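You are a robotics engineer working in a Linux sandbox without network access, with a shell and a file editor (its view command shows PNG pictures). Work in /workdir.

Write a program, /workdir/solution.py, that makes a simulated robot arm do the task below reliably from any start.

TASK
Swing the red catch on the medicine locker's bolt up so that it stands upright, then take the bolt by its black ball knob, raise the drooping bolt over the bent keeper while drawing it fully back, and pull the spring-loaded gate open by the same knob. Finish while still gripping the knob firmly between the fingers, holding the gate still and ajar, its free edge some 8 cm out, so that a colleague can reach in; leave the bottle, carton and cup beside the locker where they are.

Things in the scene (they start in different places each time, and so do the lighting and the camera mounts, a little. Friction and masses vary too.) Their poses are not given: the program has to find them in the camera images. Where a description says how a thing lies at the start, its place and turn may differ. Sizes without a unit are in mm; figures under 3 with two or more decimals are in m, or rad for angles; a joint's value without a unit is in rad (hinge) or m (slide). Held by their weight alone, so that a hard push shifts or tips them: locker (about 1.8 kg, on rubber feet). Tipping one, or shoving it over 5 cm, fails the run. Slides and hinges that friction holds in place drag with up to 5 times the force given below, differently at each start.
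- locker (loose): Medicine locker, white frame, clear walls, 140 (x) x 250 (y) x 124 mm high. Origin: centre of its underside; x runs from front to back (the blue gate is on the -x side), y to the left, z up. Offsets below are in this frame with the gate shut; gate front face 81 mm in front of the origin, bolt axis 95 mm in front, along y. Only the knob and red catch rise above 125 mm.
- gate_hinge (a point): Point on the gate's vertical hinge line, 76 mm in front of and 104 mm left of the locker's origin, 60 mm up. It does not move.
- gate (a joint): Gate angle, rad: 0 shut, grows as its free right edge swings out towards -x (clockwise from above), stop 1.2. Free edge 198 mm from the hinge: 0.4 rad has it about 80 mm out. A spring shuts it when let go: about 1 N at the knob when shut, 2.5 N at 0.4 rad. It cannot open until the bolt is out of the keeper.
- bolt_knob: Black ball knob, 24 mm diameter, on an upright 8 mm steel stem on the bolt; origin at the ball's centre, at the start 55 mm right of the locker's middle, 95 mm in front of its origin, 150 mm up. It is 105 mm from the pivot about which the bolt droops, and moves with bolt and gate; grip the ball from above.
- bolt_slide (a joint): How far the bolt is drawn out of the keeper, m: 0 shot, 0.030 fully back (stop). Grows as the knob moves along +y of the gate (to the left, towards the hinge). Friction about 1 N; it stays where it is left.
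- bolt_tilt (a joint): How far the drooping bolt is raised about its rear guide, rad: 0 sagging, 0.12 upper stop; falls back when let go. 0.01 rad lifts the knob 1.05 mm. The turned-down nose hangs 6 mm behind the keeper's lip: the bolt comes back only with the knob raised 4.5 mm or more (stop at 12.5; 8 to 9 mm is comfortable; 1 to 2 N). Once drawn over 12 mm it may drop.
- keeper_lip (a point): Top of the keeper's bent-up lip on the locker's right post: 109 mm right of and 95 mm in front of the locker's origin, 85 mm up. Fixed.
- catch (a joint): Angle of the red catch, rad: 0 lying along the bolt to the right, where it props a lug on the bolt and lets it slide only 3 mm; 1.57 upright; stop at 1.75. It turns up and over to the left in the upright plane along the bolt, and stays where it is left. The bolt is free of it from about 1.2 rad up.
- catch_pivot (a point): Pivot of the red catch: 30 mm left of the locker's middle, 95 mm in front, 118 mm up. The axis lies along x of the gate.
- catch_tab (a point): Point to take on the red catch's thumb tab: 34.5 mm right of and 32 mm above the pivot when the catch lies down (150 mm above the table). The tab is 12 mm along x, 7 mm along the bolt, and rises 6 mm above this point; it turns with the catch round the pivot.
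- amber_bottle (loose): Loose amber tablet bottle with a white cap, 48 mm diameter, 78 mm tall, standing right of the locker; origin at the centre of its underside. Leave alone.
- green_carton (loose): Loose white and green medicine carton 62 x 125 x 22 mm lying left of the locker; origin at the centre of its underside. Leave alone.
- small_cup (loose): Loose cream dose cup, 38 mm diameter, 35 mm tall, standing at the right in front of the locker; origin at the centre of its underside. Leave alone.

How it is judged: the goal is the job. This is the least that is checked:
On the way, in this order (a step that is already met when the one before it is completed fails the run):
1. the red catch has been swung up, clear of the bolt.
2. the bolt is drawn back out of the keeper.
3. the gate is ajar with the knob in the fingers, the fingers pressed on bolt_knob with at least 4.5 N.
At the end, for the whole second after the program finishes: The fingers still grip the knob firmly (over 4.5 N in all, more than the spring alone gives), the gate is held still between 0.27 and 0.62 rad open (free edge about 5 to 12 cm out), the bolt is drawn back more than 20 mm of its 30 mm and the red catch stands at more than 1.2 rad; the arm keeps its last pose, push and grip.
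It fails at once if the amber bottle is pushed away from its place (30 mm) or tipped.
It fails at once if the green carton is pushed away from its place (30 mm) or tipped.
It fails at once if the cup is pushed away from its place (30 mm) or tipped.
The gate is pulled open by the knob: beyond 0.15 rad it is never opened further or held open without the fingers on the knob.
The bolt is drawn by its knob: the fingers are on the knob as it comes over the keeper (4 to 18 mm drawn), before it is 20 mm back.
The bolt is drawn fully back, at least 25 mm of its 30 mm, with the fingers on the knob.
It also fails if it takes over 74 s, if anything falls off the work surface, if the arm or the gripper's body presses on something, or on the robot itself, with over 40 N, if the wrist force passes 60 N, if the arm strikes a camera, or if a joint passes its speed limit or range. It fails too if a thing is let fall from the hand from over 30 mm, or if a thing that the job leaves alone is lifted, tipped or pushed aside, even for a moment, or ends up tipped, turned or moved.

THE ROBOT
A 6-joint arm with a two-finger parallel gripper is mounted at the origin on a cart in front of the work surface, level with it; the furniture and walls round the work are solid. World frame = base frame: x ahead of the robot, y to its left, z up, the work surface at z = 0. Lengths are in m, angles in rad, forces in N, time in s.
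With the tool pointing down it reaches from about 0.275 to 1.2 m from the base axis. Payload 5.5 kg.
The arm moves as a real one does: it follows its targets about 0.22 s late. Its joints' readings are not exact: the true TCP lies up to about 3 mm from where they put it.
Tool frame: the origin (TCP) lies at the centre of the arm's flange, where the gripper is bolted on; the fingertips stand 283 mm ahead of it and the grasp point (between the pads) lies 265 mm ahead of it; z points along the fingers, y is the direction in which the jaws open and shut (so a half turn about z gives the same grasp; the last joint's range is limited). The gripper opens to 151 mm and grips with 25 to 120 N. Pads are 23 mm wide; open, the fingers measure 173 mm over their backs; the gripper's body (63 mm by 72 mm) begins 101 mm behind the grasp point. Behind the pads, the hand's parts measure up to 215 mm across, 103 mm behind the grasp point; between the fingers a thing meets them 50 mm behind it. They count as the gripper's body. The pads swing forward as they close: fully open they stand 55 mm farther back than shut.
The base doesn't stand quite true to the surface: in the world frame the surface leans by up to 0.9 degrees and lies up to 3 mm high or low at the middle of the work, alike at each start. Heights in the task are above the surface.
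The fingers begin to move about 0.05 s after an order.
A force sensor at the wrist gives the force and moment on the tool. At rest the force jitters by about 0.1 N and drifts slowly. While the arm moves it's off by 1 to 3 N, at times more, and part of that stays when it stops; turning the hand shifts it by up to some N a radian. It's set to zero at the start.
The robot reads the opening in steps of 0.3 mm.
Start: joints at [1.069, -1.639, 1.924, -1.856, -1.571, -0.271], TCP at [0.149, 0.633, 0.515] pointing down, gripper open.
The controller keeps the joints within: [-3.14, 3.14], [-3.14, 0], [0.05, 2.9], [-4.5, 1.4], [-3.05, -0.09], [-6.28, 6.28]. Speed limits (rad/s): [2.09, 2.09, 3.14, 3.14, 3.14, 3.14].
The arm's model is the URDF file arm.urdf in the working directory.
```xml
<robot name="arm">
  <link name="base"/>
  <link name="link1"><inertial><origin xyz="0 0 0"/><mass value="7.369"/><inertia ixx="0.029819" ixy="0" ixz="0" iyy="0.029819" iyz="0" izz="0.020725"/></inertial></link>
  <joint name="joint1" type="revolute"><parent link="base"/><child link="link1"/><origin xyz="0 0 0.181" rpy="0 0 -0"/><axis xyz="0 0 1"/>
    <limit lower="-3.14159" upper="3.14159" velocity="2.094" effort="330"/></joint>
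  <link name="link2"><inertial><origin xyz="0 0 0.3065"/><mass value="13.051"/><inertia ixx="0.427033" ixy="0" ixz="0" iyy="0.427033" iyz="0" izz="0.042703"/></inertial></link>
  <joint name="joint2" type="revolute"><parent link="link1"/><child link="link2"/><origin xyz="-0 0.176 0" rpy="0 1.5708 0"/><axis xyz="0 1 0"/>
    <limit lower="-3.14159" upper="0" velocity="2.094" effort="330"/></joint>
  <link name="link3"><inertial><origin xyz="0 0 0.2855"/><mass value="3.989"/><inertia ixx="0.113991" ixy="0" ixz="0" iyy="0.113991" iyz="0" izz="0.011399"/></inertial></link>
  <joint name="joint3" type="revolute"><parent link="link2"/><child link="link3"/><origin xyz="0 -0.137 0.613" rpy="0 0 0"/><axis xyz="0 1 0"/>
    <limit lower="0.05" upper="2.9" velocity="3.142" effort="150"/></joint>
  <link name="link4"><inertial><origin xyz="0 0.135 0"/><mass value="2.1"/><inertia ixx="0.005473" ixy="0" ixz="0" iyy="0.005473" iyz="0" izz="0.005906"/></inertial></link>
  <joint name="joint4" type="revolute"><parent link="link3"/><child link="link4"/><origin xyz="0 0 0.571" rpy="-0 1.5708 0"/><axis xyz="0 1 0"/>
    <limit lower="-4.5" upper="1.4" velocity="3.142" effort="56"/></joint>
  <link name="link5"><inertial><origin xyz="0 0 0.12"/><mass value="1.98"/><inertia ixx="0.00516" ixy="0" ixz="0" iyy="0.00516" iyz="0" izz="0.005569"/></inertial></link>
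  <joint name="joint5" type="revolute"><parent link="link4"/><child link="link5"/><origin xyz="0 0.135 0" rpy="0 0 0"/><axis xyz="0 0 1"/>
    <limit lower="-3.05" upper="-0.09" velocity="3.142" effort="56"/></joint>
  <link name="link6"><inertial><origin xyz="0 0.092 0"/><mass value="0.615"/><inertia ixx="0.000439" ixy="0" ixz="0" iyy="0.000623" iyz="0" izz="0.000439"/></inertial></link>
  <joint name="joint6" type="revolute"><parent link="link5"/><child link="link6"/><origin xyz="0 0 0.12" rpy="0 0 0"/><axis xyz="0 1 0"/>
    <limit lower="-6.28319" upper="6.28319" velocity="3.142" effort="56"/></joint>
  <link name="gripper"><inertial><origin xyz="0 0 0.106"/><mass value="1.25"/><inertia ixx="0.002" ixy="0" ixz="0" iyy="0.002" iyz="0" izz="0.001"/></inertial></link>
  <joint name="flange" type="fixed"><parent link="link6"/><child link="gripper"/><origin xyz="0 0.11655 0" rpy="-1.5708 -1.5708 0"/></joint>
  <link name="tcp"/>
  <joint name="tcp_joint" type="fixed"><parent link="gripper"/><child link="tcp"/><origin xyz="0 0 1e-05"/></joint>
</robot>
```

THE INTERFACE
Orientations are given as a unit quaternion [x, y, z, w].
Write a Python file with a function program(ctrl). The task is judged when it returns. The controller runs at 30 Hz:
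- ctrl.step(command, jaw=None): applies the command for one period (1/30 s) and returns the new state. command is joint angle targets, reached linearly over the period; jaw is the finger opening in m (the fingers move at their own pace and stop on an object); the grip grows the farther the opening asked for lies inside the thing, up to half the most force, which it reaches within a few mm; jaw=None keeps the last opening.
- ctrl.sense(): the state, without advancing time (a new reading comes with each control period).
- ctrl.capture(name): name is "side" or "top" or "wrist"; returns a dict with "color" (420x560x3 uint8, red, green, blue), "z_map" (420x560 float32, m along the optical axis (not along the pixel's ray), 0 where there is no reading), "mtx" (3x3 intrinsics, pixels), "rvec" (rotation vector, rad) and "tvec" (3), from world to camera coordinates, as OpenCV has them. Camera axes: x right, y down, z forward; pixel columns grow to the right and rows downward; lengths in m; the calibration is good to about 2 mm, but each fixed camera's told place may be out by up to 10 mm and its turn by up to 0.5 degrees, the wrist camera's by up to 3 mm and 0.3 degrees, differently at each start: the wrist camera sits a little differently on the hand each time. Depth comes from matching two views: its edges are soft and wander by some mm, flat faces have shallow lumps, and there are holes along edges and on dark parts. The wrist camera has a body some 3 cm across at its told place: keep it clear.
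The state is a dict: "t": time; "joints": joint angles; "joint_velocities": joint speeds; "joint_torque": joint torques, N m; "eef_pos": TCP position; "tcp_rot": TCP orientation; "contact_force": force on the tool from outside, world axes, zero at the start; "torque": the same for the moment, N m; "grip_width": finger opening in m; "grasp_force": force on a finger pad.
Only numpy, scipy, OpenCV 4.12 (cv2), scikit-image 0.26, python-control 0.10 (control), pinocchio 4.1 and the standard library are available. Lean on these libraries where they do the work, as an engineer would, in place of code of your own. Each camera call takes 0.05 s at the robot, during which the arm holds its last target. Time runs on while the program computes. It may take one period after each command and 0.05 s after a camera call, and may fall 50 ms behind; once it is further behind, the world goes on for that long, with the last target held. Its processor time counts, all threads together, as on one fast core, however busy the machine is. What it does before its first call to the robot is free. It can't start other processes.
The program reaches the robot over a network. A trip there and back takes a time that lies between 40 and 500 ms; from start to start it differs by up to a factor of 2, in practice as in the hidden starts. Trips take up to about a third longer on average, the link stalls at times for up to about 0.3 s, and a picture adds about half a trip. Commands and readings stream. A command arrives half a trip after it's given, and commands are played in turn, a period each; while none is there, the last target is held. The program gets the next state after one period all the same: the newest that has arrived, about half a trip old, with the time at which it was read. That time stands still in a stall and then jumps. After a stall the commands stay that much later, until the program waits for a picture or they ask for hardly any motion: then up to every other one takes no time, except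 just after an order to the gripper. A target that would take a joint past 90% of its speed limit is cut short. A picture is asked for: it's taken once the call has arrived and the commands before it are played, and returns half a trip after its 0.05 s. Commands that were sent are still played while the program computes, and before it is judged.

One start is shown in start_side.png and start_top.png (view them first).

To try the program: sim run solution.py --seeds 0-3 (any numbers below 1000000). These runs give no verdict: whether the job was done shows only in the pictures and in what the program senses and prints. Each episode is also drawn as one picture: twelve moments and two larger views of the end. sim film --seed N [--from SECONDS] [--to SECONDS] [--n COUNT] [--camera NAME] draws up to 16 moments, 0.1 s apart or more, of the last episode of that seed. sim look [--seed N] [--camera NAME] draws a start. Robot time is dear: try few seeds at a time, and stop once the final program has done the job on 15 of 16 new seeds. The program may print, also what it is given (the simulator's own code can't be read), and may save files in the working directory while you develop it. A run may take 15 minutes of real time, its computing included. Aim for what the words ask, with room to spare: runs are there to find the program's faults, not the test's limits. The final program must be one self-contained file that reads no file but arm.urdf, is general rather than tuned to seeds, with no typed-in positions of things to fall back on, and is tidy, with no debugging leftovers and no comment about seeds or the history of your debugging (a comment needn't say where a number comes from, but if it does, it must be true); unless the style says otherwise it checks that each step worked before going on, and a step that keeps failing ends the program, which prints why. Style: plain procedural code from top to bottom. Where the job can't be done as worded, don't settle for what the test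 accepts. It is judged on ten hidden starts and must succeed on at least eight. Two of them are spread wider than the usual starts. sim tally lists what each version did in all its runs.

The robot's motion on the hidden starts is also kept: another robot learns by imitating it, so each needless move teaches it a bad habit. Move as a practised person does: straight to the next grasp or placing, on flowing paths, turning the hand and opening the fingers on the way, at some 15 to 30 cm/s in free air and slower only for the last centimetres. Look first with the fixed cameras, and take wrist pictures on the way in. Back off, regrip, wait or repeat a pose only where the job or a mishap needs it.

View /workdir/start_side.png

View /workdir/start_top.png

```bash
cd /workdir; ls -la; sim --help; sim run --help; sim look --help; sim film --help; nproc; cat arm.urdf | head -5
```

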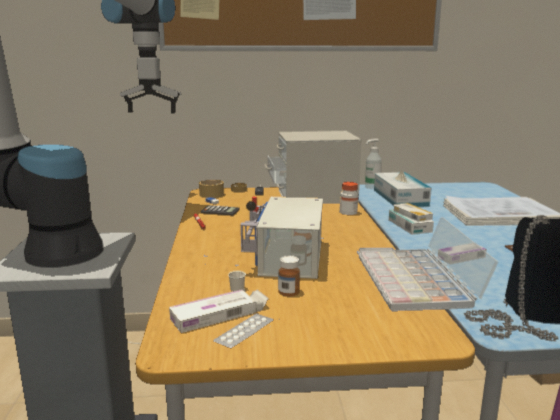

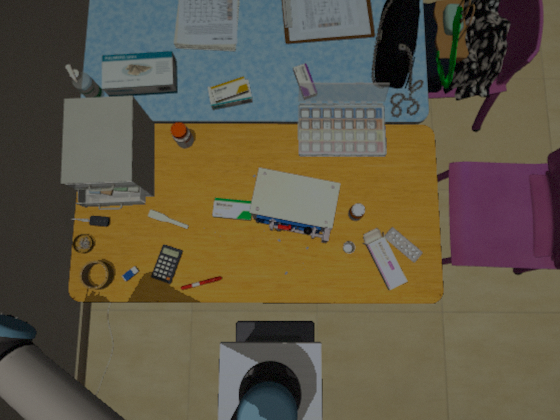

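```text
total 664
drwxr-xr-x  3 agent agent   4096 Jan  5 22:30 .
drwxr-xr-x 23 root  root    4096 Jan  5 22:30 ..
-rw-r--r--  1 agent agent   2861 Jan  1  1970 arm.urdf
drwxr-xr-x  2 agent agent   4096 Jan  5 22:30 pics
-rw-r--r--  1 agent agent 316915 Jan  1  1970 start_side.png
-rw-r--r--  1 agent agent 341124 Jan  1  1970 start_top.png
usage: sim [-h] {run,look,film,tally} ...

positional arguments:
  {run,look,film,tally}

options:
  -h, --help            show this help message and exit
usage: sim run [-h] [--seeds SEEDS] [--film] program

positional arguments:
  program

options:
  -h, --help     show this help message and exit
  --seeds SEEDS
  --film
usage: sim look [-h] [--seed SEED] [--camera CAMERA]

options:
  -h, --help       show this help message and exit
  --seed SEED
  --camera CAMERA
usage: sim film [-h] [--seed SEED] [--from START] [--to STOP] [--n N]
                [--camera CAMERA]

options:
  -h, --help       show this help message and exit
  --seed SEED
  --from START
  --to STOP
  --n N
  --camera CAMERA
4
<robot name="arm">
  <link name="base"/>
  <link name="link1"><inertial><origin xyz="0 0 0"/><mass value="7.369"/><inertia ixx="0.029819" ixy="0" ixz="0" iyy="0.029819" iyz="0" izz="0.020725"/></inertial></link>
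  <joint name="joint1" type="revolute"><parent link="base"/><child link="link1"/><origin xyz="0 0 0.181" rpy="0 0 -0"/><axis xyz="0 0 1"/>
    <limit lower="-3.14159" upper="3.14159" velocity="2.094" effort="330"/></joint>
```

```bash
cd /workdir; mkdir -p d; cat > probe0.py <<'E'
import numpy as np, pickle, time
def program(ctrl):
    s=ctrl.sense(); print(s)
    d={n:ctrl.capture(n) for n in ("top","side","wrist")}
    d['s']=ctrl.sense(); print(d['s']['t'])
    import glob
    k=int(abs(d['top']['tvec'][0])*1e7)%100000
    print('key',k)
    pickle.dump(d,open(f'd/p0_{k}.pkl','wb'))
E
sim run probe0.py --seeds 0-5; ls d pics
```

```text
seed 0: ran (2.25 s)
  peaks (forces smoothed over 0.04 s; joint_speed as a share of its limit): {'wrist_N': 0.04, 'joint_speed': 0.0}
  printed:
    {'t': 0.0, 'joints': array([ 1.06899846, -1.63870065,  1.92420267, -1.85629942, -1.5708003 ,
           -0.27100383]), 'joint_velocities': array([ 7.62078003e-04, -3.62187219e-04, -1.04010833e-03, -7.89851433e-04,
           -1.05307223e-03, -6.68949141e-05]), 'joint_torque': array([ 2.44021382e-01, -4.00773263e+01, -4.72130299e+01, -4.57685177e+00,
            1.42768914e-02,  1.70182408e-02]), 'eef_pos': array([0.14869974, 0.63277723, 0.51520942]), 'tcp_rot': array([7.83820956e-01, 6.20986883e-01, 1.26333995e-06, 1.62501548e-06]), 'contact_force': array([0., 0., 0.]), 'torque': array([-7.98158269e-05, -1.12303418e-03,  6.79335057e-04]), 'grasp_force': 0.0, 'grip_width': 0.150699}
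    0.85
    key 13859
seed 1: ran (2.73 s)
  peaks (forces smoothed over 0.04 s; joint_speed as a share of its limit): {'wrist_N': 0.04, 'joint_speed': 0.0}
  printed:
    {'t': 0.0, 'joints': array([ 1.06900025, -1.638699  ,  1.92420017, -1.85630121, -1.5707998 ,
           -0.27099908]), 'joint_velocities': array([-5.51547172e-05,  2.13904853e-04, -8.65806677e-04, -3.47187647e-04,
            1.22103134e-03,  9.64265105e-04]), 'joint_torque': array([ 2.53171801e-01, -4.01326588e+01, -4.71921455e+01, -4.57058530e+00,
            6.09053888e-02,  3.94342641e-02]), 'eef_pos': array([0.14869925, 0.6327788 , 0.51521028]), 'tcp_rot': array([7.83821873e-01, 6.20985726e-01, 2.38346541e-06, 8.77603829e-07]), 'contact_force': array([0., 0., 0.]), 'torque': array([0.01301661, 0.00867724, 0.0049048 ]), 'grasp_force': 0.0, 'grip_width': 0.150699}
    1.2917
    key 30223
seed 2: ran (2.58 s)
  peaks (forces smoothed over 0.04 s; joint_speed as a share of its limit): {'wrist_N': 0.04, 'joint_speed': 0.0}
  printed:
    {'t': 0.0, 'joints': array([ 1.06900267, -1.63869894,  1.92420133, -1.85629959, -1.57080175,
           -0.27099764]), 'joint_velocities': array([-0.00020253, -0.00052394,  0.00089488,  0.00012839,  0.0006484 ,
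           -0.00093587]), 'joint_torque': array([ 2.44172968e-01, -4.01698540e+01, -4.72146790e+01, -4.57769297e+00,
            1.81057166e-02, -3.02557268e-02]), 'eef_pos': array([0.14869769, 0.63277862, 0.51520927]), 'tcp_rot': array([7.83821570e-01, 6.20986109e-01, 1.45654550e-06, 2.32811206e-06]), 'contact_force': array([0., 0., 0.]), 'torque': array([-0.00019982,  0.00189103,  0.00142601]), 'grasp_force': 0.0, 'grip_width': 0.150699}
    1.1583
    key 48581
seed 3: ran (2.2 s)
  peaks (forces smoothed over 0.04 s; joint_speed as a share of its limit): {'wrist_N': 0.04, 'joint_speed': 0.0}
  printed:
    {'t': 0.0, 'joints': array([ 1.06900093, -1.63869926,  1.92419953, -1.85629979, -1.57079738,
           -0.27100003]), 'joint_velocities': array([-0.00039715,  0.00059605,  0.00027269,  0.00036363, -0.00030114,
           -0.00065834]), 'joint_torque': array([ 2.08856075e-01, -4.02323455e+01, -4.72241852e+01, -4.53035288e+00,
            3.80176950e-02, -5.91149697e-03]), 'eef_pos': array([0.14869854, 0.63277896, 0.5152107 ]), 'tcp_rot': array([ 7.83821369e-01,  6.20986361e-01,  1.67669919e-06, -1.35333395e-07]), 'contact_force': array([0., 0., 0.]), 'torque': array([-0.01024725,  0.001605  ,  0.00781174]), 'grasp_force': 0.0, 'grip_width': 0.150699}
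    0.8167
    key 1
seed 4: ran (2.63 s)
  peaks (forces smoothed over 0.04 s; joint_speed as a share of its limit): {'wrist_N': 0.04, 'joint_speed': 0.0}
  printed:
    {'t': 0.0, 'joints': array([ 1.06900067, -1.63869892,  1.92420082, -1.85629835, -1.57079942,
           -0.27100015]), 'joint_velocities': array([ 4.19553944e-05,  2.85425711e-04, -1.92780276e-04, -8.25514436e-04,
           -6.13130712e-04,  2.14219466e-04]), 'joint_torque': array([ 2.36814088e-01, -4.02025938e+01, -4.72243742e+01, -4.56095952e+00,
           -1.96309579e-02, -2.29510667e-02]), 'eef_pos': array([0.14869871, 0.63277845, 0.51520945]), 'tcp_rot': array([7.83821410e-01, 6.20986311e-01, 6.62332509e-07, 1.40008127e-06]), 'contact_force': array([0., 0., 0.]), 'torque': array([ 0.00181778, -0.00339986,  0.01590967]), 'grasp_force': 0.0, 'grip_width': 0.150699}
    1.1917
    key 22440
seed 5: ran (2.54 s)
  peaks (forces smoothed over 0.04 s; joint_speed as a share of its limit): {'wrist_N': 0.04, 'joint_speed': 0.0}
  printed:
    {'t': 0.0, 'joints': array([ 1.06900106, -1.63870083,  1.92420035, -1.85630253, -1.57079908,
           -0.27100241]), 'joint_velocities': array([ 4.92242075e-04,  1.25280967e-03, -4.32789925e-04, -1.35278736e-03,
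            2.96548680e-04, -8.54760882e-05]), 'joint_torque': array([ 2.40987910e-01, -4.02799307e+01, -4.72666386e+01, -4.54151088e+00,
           -3.09562264e-02,  1.97846987e-02]), 'eef_pos': array([0.14869842, 0.63277851, 0.51521146]), 'tcp_rot': array([ 7.83820589e-01,  6.20987346e-01,  3.61234234e-06, -2.87142037e-08]), 'contact_force': array([0., 0., 0.]), 'torque': array([-0.01531132, -0.00538516, -0.00130627]), 'grasp_force': 0.0, 'grip_width': 0.150699}
    1.1167
    key 47690
6 run
d:
p0_1.pkl
p0_13859.pkl
p0_22440.pkl
p0_30223.pkl
p0_47690.pkl
p0_48581.pkl

pics:
```

```bash
cd /workdir; cat > a.py <<'E'
import pickle,numpy as np,cv2
from scipy.spatial.transform import Rotation as R
np.set_printoptions(precision=4,suppress=True)
ims=[];cr=[]
for k in [13859,30223,48581,1,22440,47690]:
    d=pickle.load(open(f'd/p0_{k}.pkl','rb'))
    for n in ('top','side','wrist'):
        c=d[n];Rm=cv2.Rodrigues(c['rvec'])[0];p=-Rm.T@c['tvec']
        print(n,p,Rm[2],c['mtx'].ravel()[[0,2,4,5]],list(c.keys()) if k==1 else '')
    Rt=R.from_quat(d['s']['tcp_rot']).as_matrix()
    print(' cam in tool',Rt.T@(p-d['s']['eef_pos']),(Rt.T@Rm.T).ravel())
    ims.append(d['top']['color'][...,::-1])
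cv2.imwrite('v.png',np.vstack([np.hstack(ims[:3]),np.hstack(ims[3:])]))
cv2.imwrite('w.png',d['wrist']['color'][...,::-1])
E
python3 a.py; ls pics
```

View /workdir/v.png

View /workdir/w.png

```text
top [ 0.3326 -0.0171  1.4352] [ 0.1763 -0.0099 -0.9843] [440.8063 282.1484 440.8063 212.1714] 
side [ 0.4505 -1.3057  0.4913] [ 0.0747  0.9558 -0.2842] [520.407  280.279  520.407  208.1815] 
wrist [0.1659 0.7144 0.4545] [-0.071 -0.301 -0.951] [348.5729 281.4537 348.5729 206.9522] 
 cam in tool [ 0.0834 -0.0019  0.0607] [ 0.0002 -0.951  -0.3092  1.      0.0003 -0.0002  0.0003 -0.3092  0.951 ]
top [ 0.3275 -0.0264  1.4276] [ 0.1529 -0.0118 -0.9882] [440.8063 282.1484 440.8063 212.1714] 
side [ 0.468  -1.3009  0.5151] [ 0.0642  0.9457 -0.3186] [520.407  280.279  520.407  208.1815] 
wrist [0.1659 0.7144 0.4545] [-0.071 -0.301 -0.951] [348.5729 281.4537 348.5729 206.9522] 
 cam in tool [ 0.0834 -0.0019  0.0607] [ 0.0002 -0.951  -0.3092  1.      0.0003 -0.0002  0.0003 -0.3092  0.951 ]
top [ 0.3171 -0.0355  1.4609] [ 0.174  -0.0043 -0.9847] [440.8063 282.1484 440.8063 212.1714] 
side [ 0.4742 -1.3035  0.5109] [ 0.0697  0.9564 -0.2835] [520.407  280.279  520.407  208.1815] 
wrist [0.1659 0.7144 0.4545] [-0.071 -0.301 -0.951] [348.5729 281.4537 348.5729 206.9522] 
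 cam in tool [ 0.0834 -0.0019  0.0607] [ 0.0002 -0.951  -0.3092  1.      0.0003 -0.0002  0.0003 -0.3092  0.951 ]
top [ 0.3319 -0.0358  1.4551] [ 0.1598 -0.0076 -0.9871] [440.8063 282.1484 440.8063 212.1714] ['color', 'z_map', 'mtx', 'rvec', 'tvec']
side [ 0.4499 -1.3042  0.5082] [ 0.0868  0.9476 -0.3074] [520.407  280.279  520.407  208.1815] ['color', 'z_map', 'mtx', 'rvec', 'tvec']
wrist [0.1659 0.7144 0.4545] [-0.071 -0.301 -0.951] [348.5729 281.4537 348.5729 206.9522] ['color', 'z_map', 'mtx', 'rvec', 'tvec']
 cam in tool [ 0.0834 -0.0019  0.0607] [ 0.0002 -0.951  -0.3092  1.      0.0003 -0.0002  0.0003 -0.3092  0.951 ]
top [ 0.3306 -0.0288  1.4224] [ 0.1781 -0.0168 -0.9839] [440.8063 282.1484 440.8063 212.1714] 
side [ 0.4568 -1.301   0.5157] [ 0.0809  0.9518 -0.2959] [520.407  280.279  520.407  208.1815] 
wrist [0.1659 0.7144 0.4545] [-0.071 -0.301 -0.951] [348.5729 281.4537 348.5729 206.9522] 
 cam in tool [ 0.0834 -0.0019  0.0607] [ 0.0002 -0.951  -0.3092  1.      0.0003 -0.0002  0.0003 -0.3092  0.951 ]
top [ 0.3061 -0.0291  1.4535] [ 0.1843 -0.0126 -0.9828] [440.8063 282.1484 440.8063 212.1714] 
side [ 0.4768 -1.3116  0.5033] [ 0.0497  0.9566 -0.2871] [520.407  280.279  520.407  208.1815] 
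wrist [0.1659 0.7144 0.4545] [-0.071 -0.301 -0.951] [348.5729 281.4537 348.5729 206.9522] 
 cam in tool [ 0.0834 -0.0019  0.0607] [ 0.0002 -0.951  -0.3092  1.      0.0003 -0.0002  0.0003 -0.3092  0.951 ]
```

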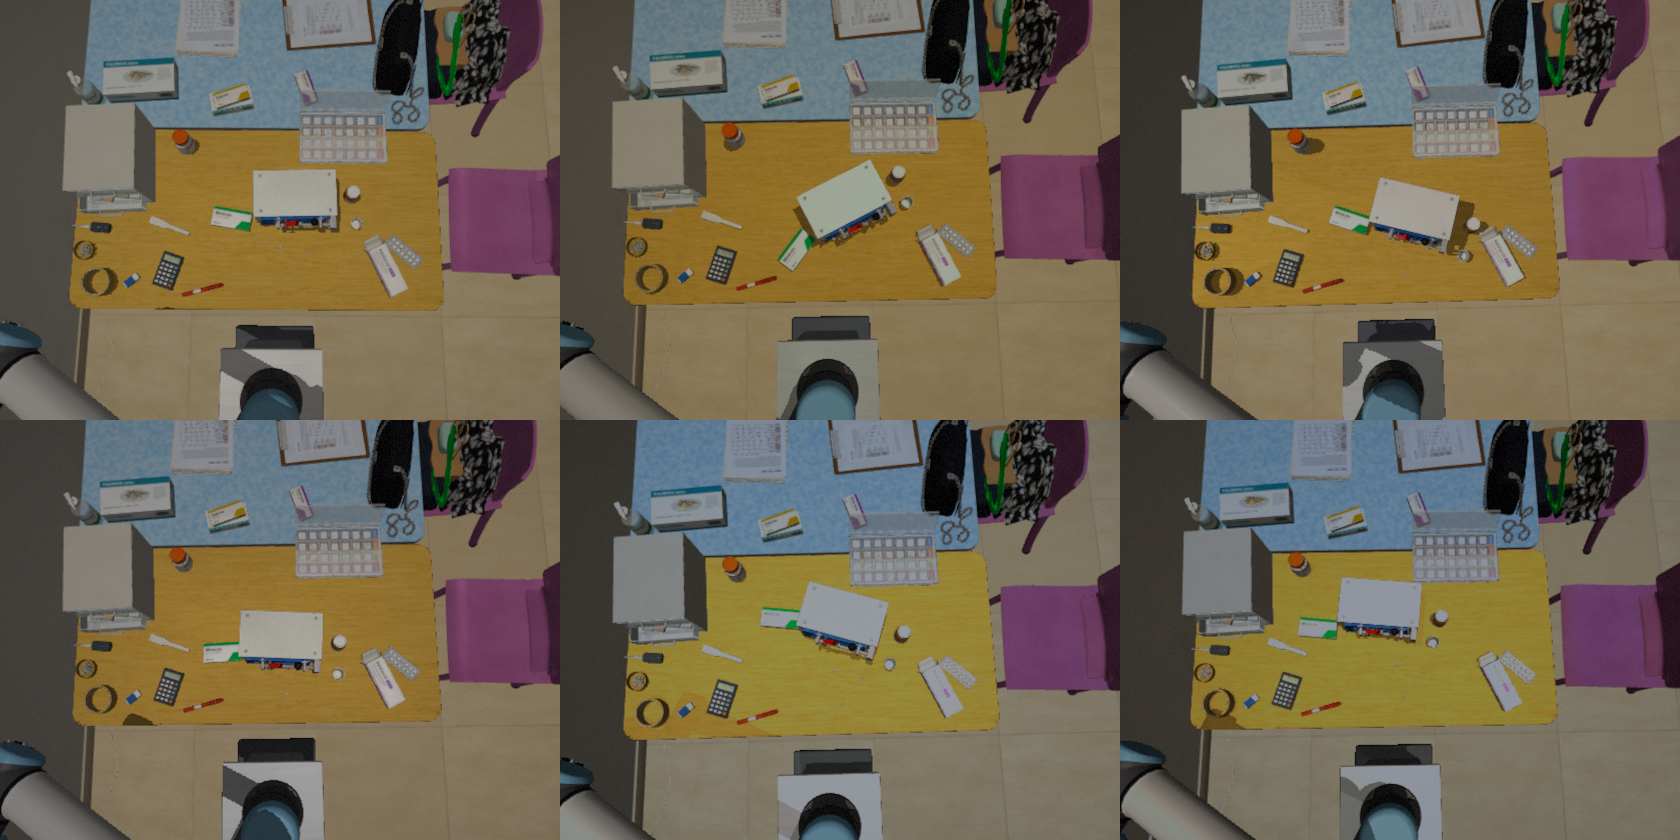

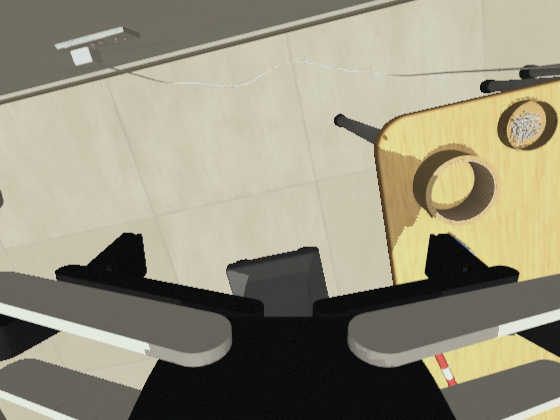

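```bash
cd /workdir; cat > lib.py <<'E'
import numpy as np, cv2, pinocchio as pin
from scipy.spatial.transform import Rotation
MODEL=pin.buildModelFromUrdf("arm.urdf"); DATA=MODEL.createData(); TCP=MODEL.getFrameId("tcp")
def rz(a): return Rotation.from_euler('z',a).as_matrix()
def cloud(c):
    R=cv2.Rodrigues(np.asarray(c['rvec'],float))[0];K=c['mtx'];z=c['z_map']
    v,u=np.indices(z.shape)
    P=np.dstack([(u-K[0,2])/K[0,0]*z,(v-K[1,2])/K[1,1]*z,z])
    return (P-c['tvec'])@R
def ik(q,p,Rm):
    q=q.copy()
    for _ in range(30):
        pin.framesForwardKinematics(MODEL,DATA,q);M=DATA.oMf[TCP]
        e=np.r_[p-M.translation,pin.log3(Rm@M.rotation.T)]
        if np.abs(e).max()<1e-6:break
        q+=np.linalg.solve(pin.computeFrameJacobian(MODEL,DATA,q,TCP,pin.LOCAL_WORLD_ALIGNED),e)
    return q
def hand(yaw): return rz(yaw)@np.array([[0,1,0],[1,0,0],[0,0,-1.]])
def coarse(c):
    P=cloud(c);hsv=cv2.cvtColor(c['color'],cv2.COLOR_RGB2HSV)
    m=((c['z_map']>0)&(abs(P[...,2]-.124)<.025)&(hsv[...,1]<80)&(hsv[...,2]>50)).astype(np.uint8)
    m=cv2.morphologyEx(m,cv2.MORPH_CLOSE,np.ones((3,3)))
    m=cv2.morphologyEx(m,cv2.MORPH_OPEN,cv2.getStructuringElement(cv2.MORPH_ELLIPSE,(11,11)))
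    n,l=cv2.connectedComponents(m);out=[]
    for i in range(1,n):
        p=P[(l==i)&(c['z_map']>0)]
        if len(p)<500: continue
        ctr,(a,b),an=cv2.minAreaRect(p[:,:2].astype(np.float32))
        if a>b:a,b,an=b,a,an+90
        an=(an+90)%180-90
        out.append((abs(a-.14)+abs(b-.25),np.array(ctr),np.radians(an),a,b,np.median(p[:,2])))
    return sorted(out,key=lambda x:x[0])
E
cat > a.py <<'E'
from lib import *
import pickle
np.set_printoptions(precision=4,suppress=True)
ims=[]
for k in [13859,30223,48581,1,22440,47690]:
    d=pickle.load(open(f'd/p0_{k}.pkl','rb'));c=d['top'];print(coarse(c))
    P=cloud(c);h=cv2.applyColorMap(np.clip(P[...,2]/.2*255,0,255).astype(np.uint8),cv2.COLORMAP_JET);h[c['z_map']==0]=0
    ims.append(cv2.resize(np.vstack([c['color'][150:270,210:370,::-1],h[150:270,210:370]]),None,fx=3,fy=3,interpolation=0))
cv2.imwrite('v.png',np.vstack([np.hstack(ims[:3]),np.hstack(ims[3:])]))
E
python3 a.py
(cat lib.py; cat <<'E'
import pickle
def program(ctrl):
    s=ctrl.sense();q=np.array(s['joints'])
    top=ctrl.capture('top');_,c,yaw,*_=coarse(top)[0]
    shots=[(ctrl.capture('wrist'),ctrl.sense())]
    Rt=Rotation.from_quat(s['tcp_rot']).as_matrix()
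    cur=np.r_[s['eef_pos'],np.arctan2(Rt[1,1],Rt[0,1])]
    def L(x,y,z):return np.r_[np.r_[c,0]+rz(yaw)@[x,y,z+.265],yaw]
    for tgt,T,j in [(L(-.095,.03,.24),3,.15),(L(-.095,-.005,.20),1,.08),(L(-.095,-.005,.20),1,.045),(L(-.095,-.005,.20),1,.024),(L(-.095,-.005,.20),1,.012),(L(-.095,-.005,.20),1,.0),(L(-.17,-.02,.22)+[0,0,0,1.57],2,.15),(L(-.19,-.02,.12)+[0,0,0,1.57],1,.15)]:
        n=int(T*30)
        for i in range(n):
            u=(i+1)/n;u=u*u*(3-2*u);p=cur+(tgt-cur)*u
            q=ik(q,p[:3],hand(p[3]));s=ctrl.step(q,j)
            if j==.08 and i%2==0: print(round(s['t'],2),round(s['grip_width'],4),end='; ')
        cur=tgt
        for i in range(15):s=ctrl.step(q)
        shots.append((ctrl.capture('wrist'),ctrl.sense()))
        print(s['eef_pos']-tgt[:3],s['grip_width'],s['contact_force'])
    k=int(abs(top['tvec'][0])*1e7)%100000
    pickle.dump((c,yaw,shots),open(f'd/p1_{k}.pkl','wb'))
E
) > probe1.py; sim run probe1.py --seeds 0-1
```

View /workdir/v.png

```text
[(0.015213281512260424, array([ 0.6294, -0.0712]), np.float64(0.001532623329945244), 0.1549331098794937, 0.2502801716327667, np.float64(0.1281115767193674))]
[(0.008268371820449816, array([ 0.5716, -0.0485]), np.float64(0.45432353076920806), 0.14644289016723633, 0.2518254816532135, np.float64(0.11963630415974978))]
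[(0.021068022251129137, array([ 0.5647, -0.0781]), np.float64(-0.27256495018968574), 0.1554497480392456, 0.25561827421188354, np.float64(0.12655119213869392))]
[(0.01255448222160338, array([ 0.5386, -0.0415]), np.float64(-0.033141841343545586), 0.15123715996742249, 0.2513173222541809, np.float64(0.1326197464284959))]
[(0.012167856693267809, array([ 0.6242, -0.0524]), np.float64(-0.3181847665046886), 0.1491442322731018, 0.253023624420166, np.float64(0.11696265156565105))]
[(0.015951976776123034, array([0.6547, 0.0231]), np.float64(-0.1108647330189086), 0.15125709772109985, 0.2546948790550232, np.float64(0.11775197757027665))]
seed 0: ran (19.48 s)
  peaks (forces smoothed over 0.04 s; joint_speed as a share of its limit): {'wrist_N': 0.85, 'joint_speed': 0.43}
  printed:
    [-4.69338540e-04  8.71931723e-04  2.08344555e-06] 0.14991 [-0.48711607  0.20583946  0.09698072]
    4.38 0.1499; 4.45 0.1499; 4.52 0.1499; 4.58 0.1486; 4.65 0.1418; 4.71 0.1341; 4.78 0.1228; 4.85 0.111; 4.92 0.0981; 4.98 0.0852; 5.05 0.08; 5.11 0.08; 5.18 0.08; 5.25 0.08; 5.32 0.08; [1.68990020e-06 3.36636888e-04 3.61812740e-04] 0.079952 [-0.52011104  0.04433613 -0.14221337]
    [-9.21990509e-07  7.76241070e-07 -9.00951936e-07] 0.044973 [-0.47733569  0.2304176  -0.2724137 ]
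    [-7.01845725e-07  4.17267398e-07  1.25067487e-06] 0.023933 [-0.47618737  0.18151886 -0.13533849]
    [-1.32205683e-06  1.06972358e-06 -2.21136632e-07] 0.012098 [-0.58610802  0.18770484 -0.17217907]
    [-8.10327591e-07 -3.14328672e-07  2.05154256e-07] -0.0 [-0.47839194  0.12565318 -0.02559969]
    [ 2.24651104e-04  4.45765178e-05 -4.70561334e-05] 0.14991 [-2.85028213 -2.07042942 -0.08572487]
    [ 2.99992220e-04 -9.10362416e-07  1.43069288e-03] 0.14991 [-2.83675531 -2.12047154 -0.19780837]
seed 1: ran (21.22 s)
  peaks (forces smoothed over 0.04 s; joint_speed as a share of its limit): {'wrist_N': 0.84, 'joint_speed': 0.47}
  printed:
    [-1.16401610e-03  2.71623928e-03  2.84805510e-05] 0.14991 [ 0.77475003  0.74512727 -0.03592163]
    4.83 0.1499; 4.9 0.1499; 4.97 0.1499; 5.03 0.1499; 5.1 0.1499; 5.17 0.1462; 5.22 0.1407; 5.29 0.1318; 5.37 0.1199; 5.43 0.1078; 5.51 0.0928; 5.58 0.0813; 5.62 0.08; 5.7 0.08; 5.75 0.08; [-0.0005092   0.00103719  0.00127781] 0.079952 [0.54552793 0.90763261 0.11338808]
    [-5.02056561e-07  1.30187371e-06  7.82365045e-07] 0.044973 [ 0.39485125  0.98519387 -0.04285968]
    [-3.53625168e-07 -1.60484268e-06 -1.13924733e-06] 0.023933 [0.40281186 1.14016395 0.01641542]
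    [-1.23761833e-07 -2.06478151e-07  1.77271992e-06] 0.012098 [0.58472412 1.1535558  0.04511416]
    [-5.01183891e-07 -2.35982956e-07  1.02924525e-07] 0.0 [0.43072567 0.88344055 0.02487298]
    [ 0.00051394  0.00037925 -0.00014966] 0.14991 [-0.63370034  2.88270096 -0.14151929]
    [0.00048349 0.00023    0.00258034] 0.14991 [-0.56243741  2.714017   -0.54456194]
seed 0 drawn, picture: /workdir/pics/film_8_0.png
seed 1 drawn, picture: /workdir/pics/film_8_1.png
2 run
```

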